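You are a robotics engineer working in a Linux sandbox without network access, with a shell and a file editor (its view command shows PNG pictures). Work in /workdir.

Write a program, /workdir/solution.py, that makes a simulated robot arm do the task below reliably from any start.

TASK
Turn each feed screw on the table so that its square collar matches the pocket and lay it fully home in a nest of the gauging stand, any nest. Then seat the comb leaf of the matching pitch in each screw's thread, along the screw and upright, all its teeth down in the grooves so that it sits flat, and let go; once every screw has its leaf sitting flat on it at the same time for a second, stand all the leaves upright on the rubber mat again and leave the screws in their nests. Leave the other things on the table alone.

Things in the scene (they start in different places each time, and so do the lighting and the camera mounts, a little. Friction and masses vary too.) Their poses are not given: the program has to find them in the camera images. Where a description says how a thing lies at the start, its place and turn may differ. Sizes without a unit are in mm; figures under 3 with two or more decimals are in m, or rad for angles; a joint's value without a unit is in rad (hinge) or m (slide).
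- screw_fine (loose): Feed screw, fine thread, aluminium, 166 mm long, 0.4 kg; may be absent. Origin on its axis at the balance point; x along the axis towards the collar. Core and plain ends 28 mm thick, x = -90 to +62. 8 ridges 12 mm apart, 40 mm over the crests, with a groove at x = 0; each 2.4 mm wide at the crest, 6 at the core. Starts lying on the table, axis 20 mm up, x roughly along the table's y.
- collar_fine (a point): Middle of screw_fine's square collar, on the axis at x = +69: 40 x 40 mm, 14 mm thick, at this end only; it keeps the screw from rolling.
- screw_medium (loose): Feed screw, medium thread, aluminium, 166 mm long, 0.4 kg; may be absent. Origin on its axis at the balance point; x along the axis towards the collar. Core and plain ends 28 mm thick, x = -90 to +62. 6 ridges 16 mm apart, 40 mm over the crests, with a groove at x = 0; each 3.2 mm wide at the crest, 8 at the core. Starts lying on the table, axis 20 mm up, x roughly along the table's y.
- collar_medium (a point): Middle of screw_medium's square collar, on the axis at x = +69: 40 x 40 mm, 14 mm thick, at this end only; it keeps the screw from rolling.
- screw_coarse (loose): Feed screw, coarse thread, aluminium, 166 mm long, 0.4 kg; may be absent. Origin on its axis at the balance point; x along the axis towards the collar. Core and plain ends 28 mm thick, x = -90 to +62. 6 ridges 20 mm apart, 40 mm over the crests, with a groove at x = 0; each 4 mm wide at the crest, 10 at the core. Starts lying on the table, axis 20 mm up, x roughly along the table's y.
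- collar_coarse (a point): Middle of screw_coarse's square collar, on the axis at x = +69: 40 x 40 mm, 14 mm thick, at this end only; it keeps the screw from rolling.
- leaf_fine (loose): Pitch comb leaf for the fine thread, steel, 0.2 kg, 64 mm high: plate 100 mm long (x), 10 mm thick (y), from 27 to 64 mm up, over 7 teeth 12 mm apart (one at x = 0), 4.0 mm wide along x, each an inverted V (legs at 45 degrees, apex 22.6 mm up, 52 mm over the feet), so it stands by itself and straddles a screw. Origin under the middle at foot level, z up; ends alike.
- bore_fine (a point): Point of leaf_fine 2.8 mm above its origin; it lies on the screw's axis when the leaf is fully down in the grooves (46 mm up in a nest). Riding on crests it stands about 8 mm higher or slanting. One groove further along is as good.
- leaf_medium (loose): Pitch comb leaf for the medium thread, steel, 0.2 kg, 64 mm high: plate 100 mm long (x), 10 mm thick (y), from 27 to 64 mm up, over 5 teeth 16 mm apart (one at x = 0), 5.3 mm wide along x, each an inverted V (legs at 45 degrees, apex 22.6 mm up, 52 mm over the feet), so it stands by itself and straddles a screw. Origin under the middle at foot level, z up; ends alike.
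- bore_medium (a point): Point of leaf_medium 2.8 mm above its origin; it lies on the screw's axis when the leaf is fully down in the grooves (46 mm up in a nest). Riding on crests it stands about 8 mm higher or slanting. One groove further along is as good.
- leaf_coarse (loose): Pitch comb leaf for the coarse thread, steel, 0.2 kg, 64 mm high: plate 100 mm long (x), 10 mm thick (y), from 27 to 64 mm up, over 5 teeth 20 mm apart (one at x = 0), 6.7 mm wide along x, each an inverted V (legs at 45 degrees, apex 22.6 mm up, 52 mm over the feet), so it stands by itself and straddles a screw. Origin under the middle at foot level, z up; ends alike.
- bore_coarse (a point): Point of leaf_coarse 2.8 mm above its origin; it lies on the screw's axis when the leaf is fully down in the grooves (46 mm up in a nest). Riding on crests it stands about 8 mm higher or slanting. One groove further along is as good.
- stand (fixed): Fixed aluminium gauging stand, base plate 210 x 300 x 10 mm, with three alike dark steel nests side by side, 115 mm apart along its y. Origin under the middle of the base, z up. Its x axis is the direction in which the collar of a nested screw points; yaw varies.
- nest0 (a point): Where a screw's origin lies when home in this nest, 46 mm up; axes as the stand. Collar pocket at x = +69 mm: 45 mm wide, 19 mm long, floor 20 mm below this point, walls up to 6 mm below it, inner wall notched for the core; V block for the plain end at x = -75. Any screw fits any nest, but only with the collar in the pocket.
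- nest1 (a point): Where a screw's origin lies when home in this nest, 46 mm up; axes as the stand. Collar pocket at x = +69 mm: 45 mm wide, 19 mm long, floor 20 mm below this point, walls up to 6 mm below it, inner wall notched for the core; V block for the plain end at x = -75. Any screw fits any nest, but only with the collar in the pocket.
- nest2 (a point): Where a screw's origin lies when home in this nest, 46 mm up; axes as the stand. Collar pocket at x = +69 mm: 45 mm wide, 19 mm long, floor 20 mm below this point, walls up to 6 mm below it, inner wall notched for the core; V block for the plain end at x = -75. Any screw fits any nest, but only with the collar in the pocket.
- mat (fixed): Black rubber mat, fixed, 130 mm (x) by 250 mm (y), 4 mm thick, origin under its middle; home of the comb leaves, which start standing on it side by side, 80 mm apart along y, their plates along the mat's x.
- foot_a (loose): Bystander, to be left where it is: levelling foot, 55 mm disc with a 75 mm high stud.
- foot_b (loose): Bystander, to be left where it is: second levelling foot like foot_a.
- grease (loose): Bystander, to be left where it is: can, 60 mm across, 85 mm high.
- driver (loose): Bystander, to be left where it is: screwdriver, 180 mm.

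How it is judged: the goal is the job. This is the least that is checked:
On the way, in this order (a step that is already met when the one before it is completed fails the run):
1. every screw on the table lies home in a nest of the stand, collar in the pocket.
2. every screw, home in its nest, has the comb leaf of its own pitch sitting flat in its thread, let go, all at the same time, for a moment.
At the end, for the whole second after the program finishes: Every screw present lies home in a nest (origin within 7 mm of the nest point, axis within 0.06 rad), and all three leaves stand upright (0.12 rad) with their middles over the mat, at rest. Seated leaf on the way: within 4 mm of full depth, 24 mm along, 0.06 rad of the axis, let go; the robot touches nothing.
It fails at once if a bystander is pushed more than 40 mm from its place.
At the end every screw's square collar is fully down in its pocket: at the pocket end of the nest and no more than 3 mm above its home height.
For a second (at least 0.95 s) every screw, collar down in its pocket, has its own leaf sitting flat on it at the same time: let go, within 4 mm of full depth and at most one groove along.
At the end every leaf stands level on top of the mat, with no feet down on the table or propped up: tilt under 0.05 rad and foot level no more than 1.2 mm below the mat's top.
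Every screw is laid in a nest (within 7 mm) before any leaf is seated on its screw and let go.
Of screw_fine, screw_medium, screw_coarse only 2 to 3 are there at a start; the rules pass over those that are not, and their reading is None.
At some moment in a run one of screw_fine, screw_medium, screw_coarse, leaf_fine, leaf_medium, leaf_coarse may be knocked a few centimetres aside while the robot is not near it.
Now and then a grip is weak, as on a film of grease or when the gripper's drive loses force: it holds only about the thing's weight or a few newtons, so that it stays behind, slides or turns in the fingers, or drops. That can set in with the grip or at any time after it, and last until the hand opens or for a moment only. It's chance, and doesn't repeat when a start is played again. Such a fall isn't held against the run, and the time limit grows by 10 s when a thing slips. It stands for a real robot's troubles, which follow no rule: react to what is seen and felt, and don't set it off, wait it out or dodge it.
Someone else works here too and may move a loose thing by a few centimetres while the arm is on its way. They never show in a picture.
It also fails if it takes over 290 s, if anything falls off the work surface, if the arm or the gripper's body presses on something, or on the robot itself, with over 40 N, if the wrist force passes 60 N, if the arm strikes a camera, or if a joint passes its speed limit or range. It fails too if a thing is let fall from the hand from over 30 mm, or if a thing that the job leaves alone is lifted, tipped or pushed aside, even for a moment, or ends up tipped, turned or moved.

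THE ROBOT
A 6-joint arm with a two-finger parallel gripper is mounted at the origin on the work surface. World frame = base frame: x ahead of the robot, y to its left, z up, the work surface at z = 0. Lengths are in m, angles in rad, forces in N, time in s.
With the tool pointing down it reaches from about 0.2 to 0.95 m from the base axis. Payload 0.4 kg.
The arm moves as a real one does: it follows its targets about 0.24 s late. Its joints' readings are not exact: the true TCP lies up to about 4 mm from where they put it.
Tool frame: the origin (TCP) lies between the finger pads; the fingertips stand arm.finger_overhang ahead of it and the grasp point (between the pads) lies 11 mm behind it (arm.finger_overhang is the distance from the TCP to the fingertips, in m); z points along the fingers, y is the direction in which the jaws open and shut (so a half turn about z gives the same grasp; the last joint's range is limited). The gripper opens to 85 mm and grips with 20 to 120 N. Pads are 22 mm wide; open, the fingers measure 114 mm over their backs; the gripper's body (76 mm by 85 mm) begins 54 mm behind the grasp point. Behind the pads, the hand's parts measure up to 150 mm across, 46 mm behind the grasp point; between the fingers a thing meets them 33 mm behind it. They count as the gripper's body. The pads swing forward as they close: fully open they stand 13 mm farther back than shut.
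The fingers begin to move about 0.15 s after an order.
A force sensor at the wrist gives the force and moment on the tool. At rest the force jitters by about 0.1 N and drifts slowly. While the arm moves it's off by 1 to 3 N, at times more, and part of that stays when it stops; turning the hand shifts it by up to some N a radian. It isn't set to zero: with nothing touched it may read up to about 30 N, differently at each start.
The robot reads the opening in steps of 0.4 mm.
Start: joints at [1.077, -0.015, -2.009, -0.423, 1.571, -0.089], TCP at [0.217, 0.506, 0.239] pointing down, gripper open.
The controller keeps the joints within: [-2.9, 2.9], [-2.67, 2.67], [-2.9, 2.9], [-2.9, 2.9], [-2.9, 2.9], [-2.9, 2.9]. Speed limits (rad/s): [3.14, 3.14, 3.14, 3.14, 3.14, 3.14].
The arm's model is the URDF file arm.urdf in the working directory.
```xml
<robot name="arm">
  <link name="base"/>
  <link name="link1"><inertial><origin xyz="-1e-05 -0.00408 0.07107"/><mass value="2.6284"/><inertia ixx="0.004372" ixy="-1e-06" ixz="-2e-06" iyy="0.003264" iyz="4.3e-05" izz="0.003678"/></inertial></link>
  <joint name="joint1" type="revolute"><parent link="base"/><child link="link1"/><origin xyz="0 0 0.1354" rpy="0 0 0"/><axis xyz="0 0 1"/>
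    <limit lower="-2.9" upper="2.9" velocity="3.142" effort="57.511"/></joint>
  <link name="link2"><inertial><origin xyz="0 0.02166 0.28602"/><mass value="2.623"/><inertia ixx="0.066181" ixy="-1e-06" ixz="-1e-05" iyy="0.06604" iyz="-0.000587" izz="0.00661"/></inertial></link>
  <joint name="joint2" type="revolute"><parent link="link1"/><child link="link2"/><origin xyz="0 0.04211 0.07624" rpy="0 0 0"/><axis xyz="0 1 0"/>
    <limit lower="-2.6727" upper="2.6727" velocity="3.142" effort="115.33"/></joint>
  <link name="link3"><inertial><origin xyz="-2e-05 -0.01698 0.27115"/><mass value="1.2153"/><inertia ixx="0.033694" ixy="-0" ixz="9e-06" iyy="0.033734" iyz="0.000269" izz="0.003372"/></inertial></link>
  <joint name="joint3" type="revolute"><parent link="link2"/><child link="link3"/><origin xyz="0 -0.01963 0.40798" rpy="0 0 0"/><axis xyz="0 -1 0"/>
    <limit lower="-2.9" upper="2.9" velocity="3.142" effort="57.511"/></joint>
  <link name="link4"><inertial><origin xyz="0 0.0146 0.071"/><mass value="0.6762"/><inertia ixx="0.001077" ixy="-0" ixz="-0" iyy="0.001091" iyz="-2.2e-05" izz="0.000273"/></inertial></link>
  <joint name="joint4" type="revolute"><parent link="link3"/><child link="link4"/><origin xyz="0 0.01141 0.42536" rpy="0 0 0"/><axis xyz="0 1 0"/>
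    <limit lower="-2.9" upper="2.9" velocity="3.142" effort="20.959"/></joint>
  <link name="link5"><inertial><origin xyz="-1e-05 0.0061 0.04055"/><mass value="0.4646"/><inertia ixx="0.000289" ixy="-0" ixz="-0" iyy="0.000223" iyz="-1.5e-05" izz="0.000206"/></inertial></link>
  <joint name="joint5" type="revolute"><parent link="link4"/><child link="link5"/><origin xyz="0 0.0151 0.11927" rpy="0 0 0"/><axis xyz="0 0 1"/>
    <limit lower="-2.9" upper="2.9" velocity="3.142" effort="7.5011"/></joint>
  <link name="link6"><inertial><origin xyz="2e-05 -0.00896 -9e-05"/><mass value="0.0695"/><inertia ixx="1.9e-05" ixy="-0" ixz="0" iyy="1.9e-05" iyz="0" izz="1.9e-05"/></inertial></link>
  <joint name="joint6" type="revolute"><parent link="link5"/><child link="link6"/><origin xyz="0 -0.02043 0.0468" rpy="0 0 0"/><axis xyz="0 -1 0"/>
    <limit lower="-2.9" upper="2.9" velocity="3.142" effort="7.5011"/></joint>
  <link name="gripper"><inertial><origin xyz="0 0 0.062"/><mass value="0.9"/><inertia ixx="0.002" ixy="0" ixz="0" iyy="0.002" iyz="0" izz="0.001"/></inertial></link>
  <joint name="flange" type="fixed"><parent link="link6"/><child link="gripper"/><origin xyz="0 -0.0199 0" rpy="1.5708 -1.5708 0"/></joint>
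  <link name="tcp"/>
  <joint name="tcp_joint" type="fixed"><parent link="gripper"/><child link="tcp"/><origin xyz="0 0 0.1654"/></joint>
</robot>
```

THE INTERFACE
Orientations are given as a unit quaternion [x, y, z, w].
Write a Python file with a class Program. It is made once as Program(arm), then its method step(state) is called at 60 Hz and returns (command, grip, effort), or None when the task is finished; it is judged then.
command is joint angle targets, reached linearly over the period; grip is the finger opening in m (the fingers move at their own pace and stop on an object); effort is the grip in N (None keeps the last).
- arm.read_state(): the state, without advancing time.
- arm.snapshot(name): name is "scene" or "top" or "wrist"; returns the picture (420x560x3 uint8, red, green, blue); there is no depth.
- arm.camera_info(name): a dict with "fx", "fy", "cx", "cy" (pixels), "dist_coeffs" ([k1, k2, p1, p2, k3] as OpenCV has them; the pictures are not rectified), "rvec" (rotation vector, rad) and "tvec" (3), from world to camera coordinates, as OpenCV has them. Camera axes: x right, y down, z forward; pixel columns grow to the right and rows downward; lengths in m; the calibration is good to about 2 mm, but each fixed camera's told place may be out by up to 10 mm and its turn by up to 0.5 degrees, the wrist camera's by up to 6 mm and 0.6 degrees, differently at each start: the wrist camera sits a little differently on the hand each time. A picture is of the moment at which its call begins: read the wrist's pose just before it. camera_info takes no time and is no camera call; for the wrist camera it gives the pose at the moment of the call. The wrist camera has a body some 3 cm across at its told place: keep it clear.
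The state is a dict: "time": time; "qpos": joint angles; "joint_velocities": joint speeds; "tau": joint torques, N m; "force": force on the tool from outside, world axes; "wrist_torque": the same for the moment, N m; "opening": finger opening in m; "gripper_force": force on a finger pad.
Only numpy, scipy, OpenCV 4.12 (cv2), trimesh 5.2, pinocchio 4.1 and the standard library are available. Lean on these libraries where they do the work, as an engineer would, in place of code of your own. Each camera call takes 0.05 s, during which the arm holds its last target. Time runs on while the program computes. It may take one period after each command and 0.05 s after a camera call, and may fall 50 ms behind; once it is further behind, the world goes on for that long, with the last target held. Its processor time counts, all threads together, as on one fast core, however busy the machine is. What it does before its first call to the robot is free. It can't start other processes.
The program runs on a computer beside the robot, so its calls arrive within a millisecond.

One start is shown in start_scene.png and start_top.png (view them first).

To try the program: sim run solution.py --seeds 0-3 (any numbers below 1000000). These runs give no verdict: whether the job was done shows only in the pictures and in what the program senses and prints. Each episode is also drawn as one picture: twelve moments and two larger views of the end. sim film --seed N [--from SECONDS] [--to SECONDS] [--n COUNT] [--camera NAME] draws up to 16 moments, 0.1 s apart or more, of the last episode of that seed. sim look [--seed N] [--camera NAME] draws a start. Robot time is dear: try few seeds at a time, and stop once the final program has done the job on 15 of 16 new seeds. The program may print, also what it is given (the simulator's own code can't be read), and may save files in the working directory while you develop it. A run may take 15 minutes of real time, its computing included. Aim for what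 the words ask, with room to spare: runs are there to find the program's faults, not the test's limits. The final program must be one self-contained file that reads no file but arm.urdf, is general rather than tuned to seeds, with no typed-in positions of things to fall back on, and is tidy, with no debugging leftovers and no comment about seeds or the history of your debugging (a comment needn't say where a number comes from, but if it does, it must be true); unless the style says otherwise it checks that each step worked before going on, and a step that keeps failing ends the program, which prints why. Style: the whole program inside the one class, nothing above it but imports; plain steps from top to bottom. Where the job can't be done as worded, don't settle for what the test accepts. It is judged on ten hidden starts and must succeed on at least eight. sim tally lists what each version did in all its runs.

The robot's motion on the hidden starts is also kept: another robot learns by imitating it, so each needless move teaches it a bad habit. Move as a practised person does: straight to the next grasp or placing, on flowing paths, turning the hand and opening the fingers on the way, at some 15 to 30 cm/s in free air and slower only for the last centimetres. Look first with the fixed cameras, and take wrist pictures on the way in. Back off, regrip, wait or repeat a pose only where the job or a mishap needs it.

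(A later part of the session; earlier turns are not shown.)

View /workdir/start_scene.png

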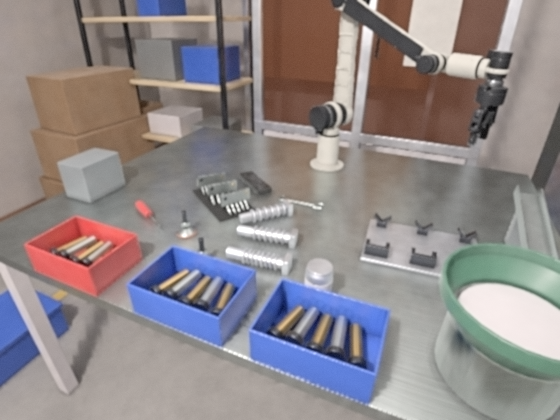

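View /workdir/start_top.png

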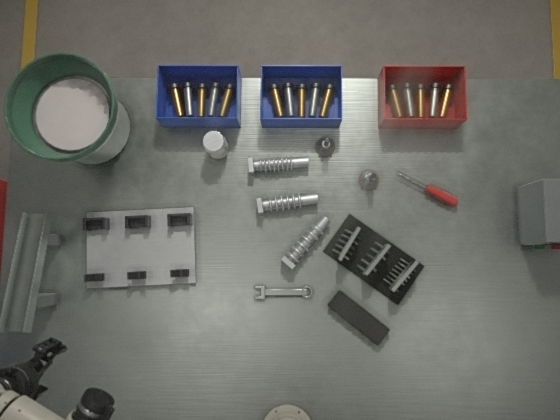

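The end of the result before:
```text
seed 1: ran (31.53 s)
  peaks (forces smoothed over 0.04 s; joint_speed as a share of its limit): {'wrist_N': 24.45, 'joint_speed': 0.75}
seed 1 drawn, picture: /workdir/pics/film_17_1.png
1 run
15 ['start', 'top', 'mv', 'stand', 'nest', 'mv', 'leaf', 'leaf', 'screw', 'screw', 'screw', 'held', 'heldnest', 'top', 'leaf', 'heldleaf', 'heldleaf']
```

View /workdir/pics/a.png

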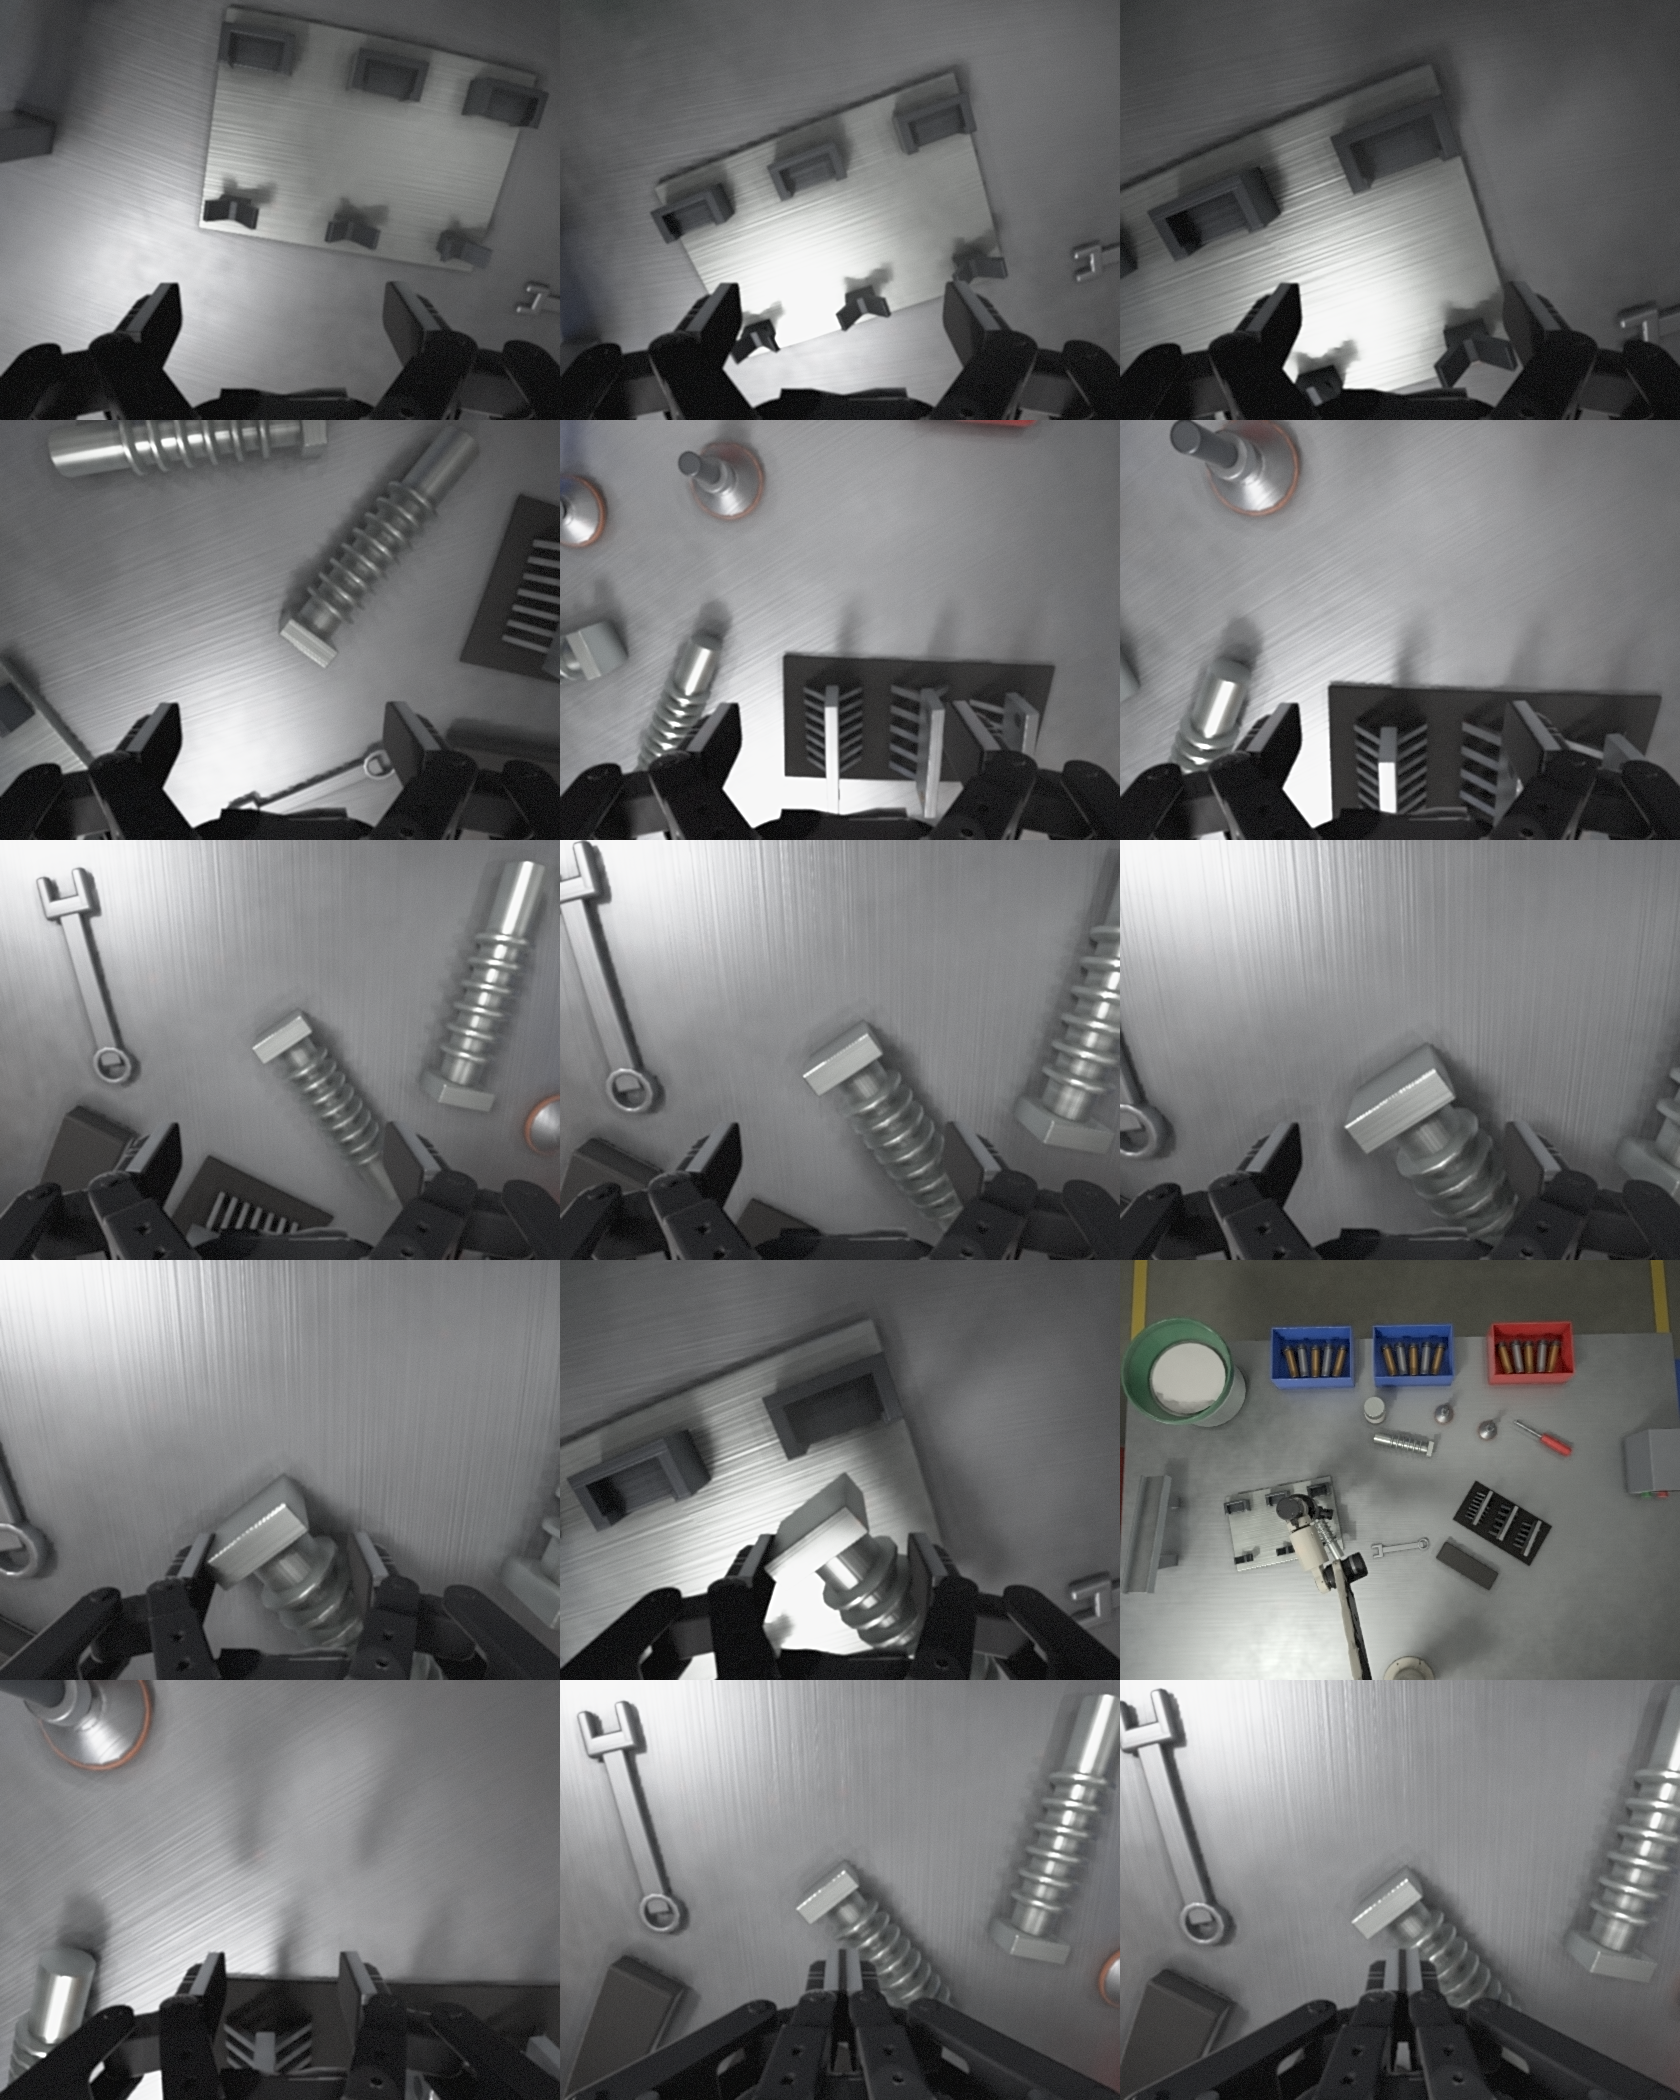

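```bash
cd /workdir; cat > dev/c.py <<'E'
import pickle,cv2,numpy as np,pinocchio as pin
from scipy.optimize import least_squares
from scipy.signal import lsim
np.set_printoptions(precision=2,suppress=True,linewidth=200)
log,pics=pickle.load(open('data/probe.pkl','rb'))
m=pin.buildModelFromUrdf('arm.urdf');dd=m.createData();f=m.getFrameId('tcp')
def fk(q): pin.framesForwardKinematics(m,dd,q);return dd.oMf[f].translation.copy()*1000
t=np.array([l[0]['time'] for l in log]);q=np.array([l[0]['qpos'] for l in log]);c=np.array([l[1] for l in log])
print(np.unique(np.round(np.diff(t),3),return_counts=True))
tt=np.arange(0,10,.002)
for j in (0,1,2,3,5):
    u=np.interp(tt,t+1/60,c[:,j])-c[0,j]
    def r(p):
        y=lsim(([1],[p[2]*p[1],p[1],1]),u,tt)[1]; k=t<9.5
        return np.interp(t[k]-p[0],tt,y)+c[0,j]-q[k,j]
    s=least_squares(r,[.05,.15,.03],bounds=(1e-4,1));print(j,s.x*1000,np.abs(s.fun).max()*1000)
for i in list(range(0,len(log),30))[:22]+list(range(660,860,8))+list(range(1180,1400,4)):
    s=log[i][0];print(i,'%.2f'%t[i],fk(c[i]),fk(q[i])-fk(c[i]),s['force']-log[0][0]['force'],s['wrist_torque']-log[0][0]['wrist_torque'],log[i][2],'%.1f %.1f'%(s['opening']*1e3,s['gripper_force']))
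z=lambda k,a,b,c,d,s:cv2.resize((255*(pics[k][4][a:b,c:d,::-1]/255)**.7).astype('u1'),None,fx=s,fy=s,interpolation=cv2.INTER_CUBIC)
cv2.imwrite('pics/a.png',np.vstack([z(4,60,420,20,420,4),z(12,100,260,0,400,4)]))
E
python3 dev/c.py
```

View /workdir/pics/a.png

```text
(array([0.02, 0.07, 0.12]), array([1748,   12,    2]))
0 [ 86.7  146.96  20.98] 3.318284033159369
1 [103.77 146.35   0.1 ] 3.8471578191651283
2 [107.12 141.88   0.1 ] 4.831157651024931
3 [ 34.62 204.46  47.3 ] 5.751426064003306
5 [ 35.53 200.63  49.84] 3.8308578597852083
0 0.00 [216.2 504.8 238.6] [ 0.04 -0.01 -0.01] [0. 0. 0.] [0. 0. 0.] 0.085 85.4 0.0
30 0.60 [253.35 479.22 232.95] [-28.04  20.23   5.57] [-0.39  0.68 -0.04] [ 0.01  0.   -0.01] 0.085 85.0 0.0
60 1.10 [373.6  396.39 214.66] [-62.54  45.28  12.  ] [-2.02  0.22  0.02] [ 0.03  0.03 -0.06] 0.085 85.0 0.0
90 1.65 [462.29 335.31 201.17] [-32.43  19.99   4.75] [-1.61  1.46 -0.43] [ 0.09  0.02 -0.06] 0.085 85.0 0.0
120 2.15 [470. 330. 200.] [-1.88  0.21  0.31] [-1.24  0.5  -0.24] [ 0.09  0.03 -0.03] 0.085 85.0 0.0
150 2.70 [469.18 316.46 182.06] [ 1.69 13.75 18.26] [-1.11  0.34  0.77] [ 0.12  0.02 -0.01] 0.085 85.0 0.0
180 3.20 [465.29 251.81  96.37] [ 2.85 30.77 38.51] [-0.07  0.23 -1.1 ] [ 0.09  0.01 -0.01] 0.085 85.0 0.0
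210 3.70 [465. 247.  90.] [0.8  0.98 2.05] [-1.2   0.05 -0.45] [ 0.09  0.04 -0.02] 0.085 85.0 0.0
240 4.25 [467.23 232.71  91.98] [-2.59 13.29 -2.52] [-1.1   0.06 -0.08] [ 0.12  0.01 -0.01] 0.085 85.0 0.0
270 4.75 [483.99 125.47 106.83] [-9.18 63.43 -8.77] [-0.75  0.84  0.53] [ 0.13  0.02 -0.02] 0.085 85.0 0.0
300 5.25 [512.34 -55.98 131.95] [-14.5   93.65 -15.41] [-1.43  1.38 -2.01] [0.13 0.03 0.  ] 0.085 85.0 0.0
330 5.80 [ 536.1  -208.02  153.  ] [-11.22  66.91  -9.74] [-0.96  0.48 -0.43] [0.11 0.01 0.03] 0.085 85.0 0.0
360 6.30 [ 543.93 -258.12  159.93] [-3.7  15.78 -2.33] [-1.06  0.12 -0.37] [ 0.11 -0.    0.02] 0.085 85.0 0.0
390 6.80 [ 544.  -258.6  160. ] [-0.04  0.76 -0.16] [-1.44  0.68 -0.28] [0.13 0.01 0.03] 0.085 85.0 0.0
420 7.35 [ 544.   -258.6    99.97] [ 1.76 -0.83 39.46] [-2.49 -0.16  0.55] [0.1  0.01 0.02] 0.085 85.0 0.0
450 7.85 [ 544.  -258.6   95. ] [ 0.35 -0.3   2.03] [-1.63  0.67  0.08] [ 0.12 -0.    0.04] 0.085 85.0 0.0
480 8.40 [ 538.53 -228.93   99.87] [  3.4  -23.99  -6.03] [-0.78 -0.14  0.25] [ 0.08  0.   -0.01] 0.085 85.0 0.0
510 8.90 [ 517.6  -115.39  118.51] [ 11.79 -60.09 -10.92] [-1.64 -1.31 -1.81] [ 0.05  0.02 -0.07] 0.085 85.0 0.0
540 9.40 [504.98 -46.92 129.75] [  6.06 -22.37  -5.05] [-0.37  0.99 -0.78] [-0.   -0.02  0.04] 0.085 85.0 0.0
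570 9.90 [504.7 -45.4 130. ] [ 0.43  0.16 -0.69] [ 0.12  0.22 -0.18] [-0.04 -0.04  0.05] 0.085 85.0 0.0
600 10.45 [504.7 -45.4  78.1] [ 0.55 -0.16 36.92] [0.38 0.45 1.57] [-0.03 -0.05  0.03] 0.085 85.0 0.0
630 10.95 [504.7 -45.4  70. ] [ 0.03 -0.6   2.28] [0.47 0.65 0.23] [-0.04 -0.05  0.04] 0.085 85.0 0.0
660 11.50 [504.7  -45.4   41.97] [ 0.34  0.04 21.72] [0.25 0.22 0.29] [-0.01 -0.05  0.04] 0.085 85.0 0.0
668 11.63 [504.7  -45.4   27.36] [ 0.28  0.2  25.43] [-0.29  0.16  0.31] [-0.03 -0.04  0.07] 0.085 85.0 0.0
676 11.77 [504.7  -45.4   19.28] [ 0.08  0.28 19.98] [0.46 0.42 0.38] [-0.02 -0.04  0.04] 0.085 85.0 0.0
684 11.90 [504.7 -45.4  18. ] [-0.15  0.32  9.95] [0.19 0.74 0.6 ] [-0.03 -0.05  0.05] 0.085 85.0 0.0
692 12.03 [504.7 -45.4  18. ] [0.68 0.82 4.53] [1.56 0.28 2.09] [-0.01 -0.27  0.07] 0.085 85.0 0.9
700 12.17 [504.7 -45.4  18. ] [1.36 0.93 2.7 ] [2.87 1.63 2.42] [ 0.16 -0.47  0.13] 0.085 85.0 1.2
708 12.30 [504.7 -45.4  18. ] [1.43 1.01 1.75] [3.01 2.2  4.04] [ 0.23 -0.68  0.15] 0.085 85.0 1.9
716 12.48 [504.7 -45.4  18. ] [1.44 1.   1.29] [3.46 2.57 4.84] [ 0.32 -0.83  0.19] 0 85.0 2.4
724 12.62 [504.7 -45.4  18. ] [0.02 0.63 0.03] [1.18 2.21 0.82] [ 0.27 -0.21  0.13] 0 73.0 0.9
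732 12.75 [504.7 -45.4  18. ] [ 0.05 -0.    0.34] [-9.34  3.72 23.96] [0.58 1.78 0.09] 0 57.1 58.5
740 12.88 [504.7 -45.4  18. ] [ 0.04 -0.03  0.39] [-9.15  3.94 22.32] [0.64 1.68 0.13] 0 57.1 58.9
748 13.02 [504.7 -45.4  18. ] [ 0.05 -0.    0.4 ] [-9.27  3.91 22.33] [0.66 1.68 0.13] 0 57.1 58.9
756 13.15 [504.7 -45.4  18. ] [ 0.05 -0.01  0.4 ] [-9.4   3.95 22.34] [0.66 1.69 0.1 ] 0 57.1 58.9
764 13.28 [504.7 -45.4  18. ] [0.06 0.   0.4 ] [-9.25  4.07 22.39] [0.65 1.69 0.1 ] 0 57.1 58.9
772 13.47 [504.7  -45.4   18.42] [ 0.04 -0.01 -0.02] [-9.19  4.   22.44] [0.67 1.69 0.1 ] 0 57.1 58.9
780 13.60 [504.7  -45.4   26.49] [ 0.01  0.   -8.01] [-6.38  3.5  16.21] [0.57 1.13 0.12] 0 57.1 60.2
788 13.73 [504.7  -45.4   46.42] [ -2.05  -0.26 -27.17] [ 1.38  0.31 -2.53] [-0.07 -0.21  0.12] 0 56.7 63.9
796 13.87 [504.7  -45.4   71.58] [ -4.43  -0.86 -43.01] [ 1.24  0.26 -4.12] [ 0.08 -0.    0.06] 0 56.7 64.5
804 14.00 [504.7  -45.4   91.51] [ -5.87  -1.47 -45.34] [ 0.14  0.25 -4.02] [0.13 0.06 0.05] 0 56.7 64.4
812 14.13 [504.7  -45.4   99.58] [ -5.05  -1.27 -32.67] [ 0.56  0.22 -3.27] [0.08 0.04 0.05] 0 56.7 64.5
820 14.27 [504.7 -45.4 100. ] [ -4.74  -0.9  -17.83] [ 0.01 -0.04 -3.03] [0.08 0.07 0.07] 0 56.7 64.5
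828 14.40 [504.7 -45.4 100. ] [-3.12 -0.42 -8.52] [ 0.29  0.56 -2.91] [0.09 0.07 0.04] 0 56.7 64.5
836 14.53 [504.7 -45.4 100. ] [-1.75 -0.39 -3.82] [ 0.22  0.56 -3.73] [0.09 0.06 0.05] 0 56.7 64.5
844 14.67 [504.69 -45.34  99.99] [-0.97 -0.47 -1.76] [ 0.46  0.44 -3.55] [0.11 0.05 0.07] 0 56.7 64.4
852 14.80 [504.34 -42.76  99.77] [-0.18 -2.83 -0.6 ] [ 0.4   0.35 -3.7 ] [0.1  0.06 0.07] 0 56.7 64.4
1180 20.37 [504.7 -45.4  21. ] [ 0.54 -0.1   1.2 ] [ 0.38  0.31 -3.6 ] [0.09 0.07 0.07] 0 56.7 64.6
1184 20.43 [504.7  -45.4   20.33] [ 0.41 -0.11  1.48] [ 0.49  0.6  -3.88] [0.09 0.07 0.05] 0 56.7 64.6
1188 20.50 [504.7  -45.4   19.67] [ 0.33 -0.1   1.85] [ 0.49  0.42 -3.58] [0.08 0.08 0.06] 0 56.7 64.6
1192 20.57 [504.7 -45.4  19. ] [ 0.26 -0.09  2.14] [ 0.49  0.21 -3.41] [0.12 0.07 0.05] 0 56.7 64.6
1196 20.63 [504.7  -45.4   18.33] [ 0.2  -0.09  2.33] [ 0.42  0.03 -3.33] [0.11 0.06 0.06] 0 56.7 64.6
1200 20.70 [504.7  -45.4   17.67] [ 0.21 -0.07  2.49] [ 0.3   0.4  -2.36] [0.11 0.06 0.04] 0 56.7 64.7
1204 20.77 [504.7 -45.4  17. ] [0.33 0.16 2.69] [-0.04  0.32 -2.06] [0.07 0.06 0.04] 0 56.7 64.8
1208 20.83 [504.7  -45.4   16.33] [0.45 0.41 2.87] [-0.55  0.07 -1.24] [0.   0.12 0.02] 0 56.7 64.8
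1212 20.90 [504.7  -45.4   15.67] [0.54 0.45 3.15] [-3.79  0.66  3.64] [0.1  0.69 0.  ] 0 56.7 65.4
1216 20.97 [504.7 -45.4  15.5] [0.9  0.39 3.21] [-5.92  1.49  8.55] [ 0.19  1.12 -0.01] 0 56.7 65.9
1220 21.03 [504.7 -45.4  15.5] [1.21 0.37 3.14] [-9.07  2.09 13.68] [ 0.35  1.82 -0.02] 0 56.7 66.2
1224 21.10 [504.7 -45.4  15.5] [1.46 0.37 3.14] [-10.07   2.28  15.99] [0.42 2.1  0.02] 0 56.7 66.3
1228 21.17 [504.7 -45.4  15.5] [1.62 0.37 3.12] [-10.34   2.49  16.92] [0.45 2.22 0.  ] 0 56.7 66.3
1232 21.23 [504.7 -45.4  15.5] [1.76 0.37 3.12] [-10.11   2.59  17.11] [ 0.5   2.21 -0.  ] 0 56.7 66.3
1236 21.30 [504.7 -45.4  15.5] [1.86 0.39 3.12] [-9.98  2.66 17.53] [0.51 2.2  0.02] 0 56.7 66.3
1240 21.37 [504.7 -45.4  15.5] [1.88 0.39 3.12] [-10.4    2.79  18.28] [0.51 2.33 0.  ] 0 56.7 66.3
1244 21.43 [504.7 -45.4  15.5] [1.87 0.39 3.09] [-11.03   2.86  18.74] [0.54 2.4  0.01] 0.085 56.7 66.4
1248 21.50 [504.7 -45.4  15.5] [1.88 0.39 3.1 ] [-11.22   2.81  18.97] [0.54 2.42 0.  ] 0.085 56.7 66.4
1252 21.57 [504.7 -45.4  15.5] [1.87 0.39 3.08] [-11.28   2.76  18.93] [0.55 2.43 0.01] 0.085 56.7 66.4
1256 21.63 [504.7 -45.4  15.5] [1.32 0.28 2.  ] [-0.72  0.89 -0.44] [0.09 0.14 0.08] 0.085 62.6 0.4
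1260 21.70 [504.7 -45.4  15.5] [1.15 0.32 1.35] [0.32 0.63 0.5 ] [ 0.01 -0.04  0.06] 0.085 71.8 0.1
1264 21.77 [504.7 -45.4  15.5] [0.99 0.13 0.94] [0.53 0.36 0.38] [-0.04 -0.06  0.05] 0.085 80.6 0.0
1268 21.83 [504.7 -45.4  15.5] [0.87 0.02 0.71] [0.51 0.55 0.49] [-0.04 -0.05  0.06] 0.085 85.0 0.0
1272 21.90 [504.7 -45.4  15.5] [ 0.81 -0.08  0.61] [0.34 0.51 0.37] [-0.04 -0.05  0.08] 0.085 85.0 0.0
1276 21.97 [504.7 -45.4  15.5] [ 0.65 -0.11  0.44] [ 0.17  0.43 -0.01] [-0.03 -0.03  0.05] 0.085 85.0 0.0
1280 22.03 [504.7 -45.4  15.5] [ 0.53 -0.13  0.33] [ 0.3   0.52 -0.11] [-0.03 -0.04  0.05] 0.085 85.0 0.0
1284 22.10 [504.7  -45.4   15.51] [ 0.48 -0.13  0.26] [0.41 0.5  0.11] [-0.04 -0.06  0.06] 0.085 85.0 0.0
1288 22.17 [504.7 -45.4  16.6] [ 0.41 -0.12 -0.89] [0.46 0.46 0.12] [-0.03 -0.05  0.05] 0.085 85.0 0.0
1292 22.23 [504.7  -45.4   21.08] [ 0.35 -0.12 -5.42] [0.59 0.36 0.14] [-0.03 -0.06  0.05] 0.085 85.0 0.0
1296 22.30 [504.7  -45.4   30.01] [ -0.07  -0.05 -14.64] [0.86 0.42 0.05] [-0.02 -0.05  0.05] 0.085 85.0 0.0
1300 22.37 [504.7  -45.4   43.17] [ -0.94   0.01 -26.91] [-0.02  0.51 -0.63] [-0.04 -0.03  0.06] 0.085 85.0 0.0
1304 22.43 [504.7  -45.4   59.47] [ -1.33  -0.19 -39.13] [ 0.75  0.26 -0.58] [-0.04 -0.05  0.06] 0.085 85.0 0.0
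1308 22.50 [504.7  -45.4   77.22] [ -1.99  -0.57 -49.87] [-0.18 -0.03 -0.18] [-0.01 -0.06  0.06] 0.085 85.0 0.0
1312 22.57 [504.7  -45.4   94.47] [ -2.93  -1.11 -57.57] [ 0.77  0.9  -0.93] [-0.03 -0.04  0.07] 0.085 85.0 0.0
1316 22.63 [504.7  -45.4  109.39] [ -2.96  -2.32 -59.79] [-0.15 -0.84  0.09] [-0.08 -0.05  0.05] 0.085 85.0 0.0
1320 22.70 [504.7  -45.4  120.52] [ -2.27  -1.95 -56.41] [ 0.04 -0.95  0.16] [-0.02 -0.05  0.06] 0.085 85.0 0.0
1324 22.77 [504.7  -45.4  127.18] [ -1.72  -1.94 -48.26] [0.04 0.38 0.98] [-0.05 -0.04  0.06] 0.085 85.0 0.0
1328 22.83 [504.7  -45.4  129.75] [ -1.33  -1.88 -37.1 ] [0.54 0.87 0.91] [-0.03 -0.04  0.05] 0.085 85.0 0.0
1332 22.90 [504.7 -45.4 130. ] [ -1.2   -1.67 -25.91] [1.04 0.23 0.85] [-0.04 -0.03  0.04] 0.085 85.0 0.0
1336 22.97 [504.76 -45.74 129.98] [ -1.37  -0.92 -17.43] [0.75 0.65 0.95] [-0.05 -0.03  0.05] 0.085 85.0 0.0
1340 23.03 [505.04 -47.22 129.91] [ -1.84   1.22 -11.69] [0.36 0.59 0.1 ] [-0.03 -0.03  0.07] 0.085 85.0 0.0
1344 23.10 [505.64 -50.51 129.76] [-2.23  5.46 -7.66] [-0.21  0.71 -0.66] [-0.04 -0.04  0.06] 0.085 85.0 0.0
1348 23.17 [506.65 -56.   129.5 ] [-2.89 10.42 -4.8 ] [ 0.69  0.17 -0.04] [-0.03 -0.04  0.04] 0.085 85.0 0.0
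1352 23.23 [508.11 -63.89 129.13] [-3.82 16.71 -2.76] [0.45 0.57 0.2 ] [-0.03 -0.03  0.05] 0.085 85.0 0.0
1356 23.30 [510.   -74.17 128.65] [-5.04 24.01 -1.19] [0.32 1.04 0.48] [-0.02 -0.03  0.06] 0.085 85.0 0.0
1360 23.37 [512.31 -86.7  128.06] [-6.25 31.87  0.71] [-0.24  0.45  0.31] [-0.01 -0.01  0.05] 0.085 85.0 0.0
1364 23.43 [ 514.98 -101.17  127.38] [-7.43 39.74  2.02] [0.13 1.55 0.14] [-0.01 -0.    0.02] 0.085 85.0 0.0
1368 23.50 [ 517.94 -117.21  126.63] [-8.7  47.16  2.7 ] [ 0.35 -0.26 -0.91] [ 0.01 -0.01  0.01] 0.085 85.0 0.0
1372 23.57 [ 521.09 -134.33  125.83] [-9.77 53.63  3.17] [-1.15  0.66 -0.  ] [-0.01  0.02  0.02] 0.085 85.0 0.0
1376 23.63 [ 524.35 -152.    125.  ] [-10.58  58.8    3.49] [-1.23  0.   -0.4 ] [ 0.02  0.   -0.02] 0.085 85.0 0.0
1380 23.70 [ 527.61 -169.67  124.17] [-11.03  62.36   3.75] [-0.29  1.   -0.42] [ 0.01  0.01 -0.03] 0.085 85.0 0.0
1384 23.77 [ 530.76 -186.79  123.37] [-11.11  64.1    3.95] [0.36 0.08 0.3 ] [ 0.03  0.03 -0.03] 0.085 85.0 0.0
1388 23.83 [ 533.72 -202.83  122.62] [-10.84  63.88   4.09] [-0.34 -0.06 -0.3 ] [ 0.05  0.02 -0.06] 0.085 85.0 0.0
1392 23.90 [ 536.39 -217.3   121.94] [-10.33  61.76   4.1 ] [-1.14 -0.24  1.23] [ 0.04  0.03 -0.07] 0.085 85.0 0.0
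1396 23.97 [ 538.7  -229.83  121.35] [-9.6  57.8   3.96] [0.4  1.63 1.03] [ 0.04  0.02 -0.05] 0.085 85.0 0.0
```

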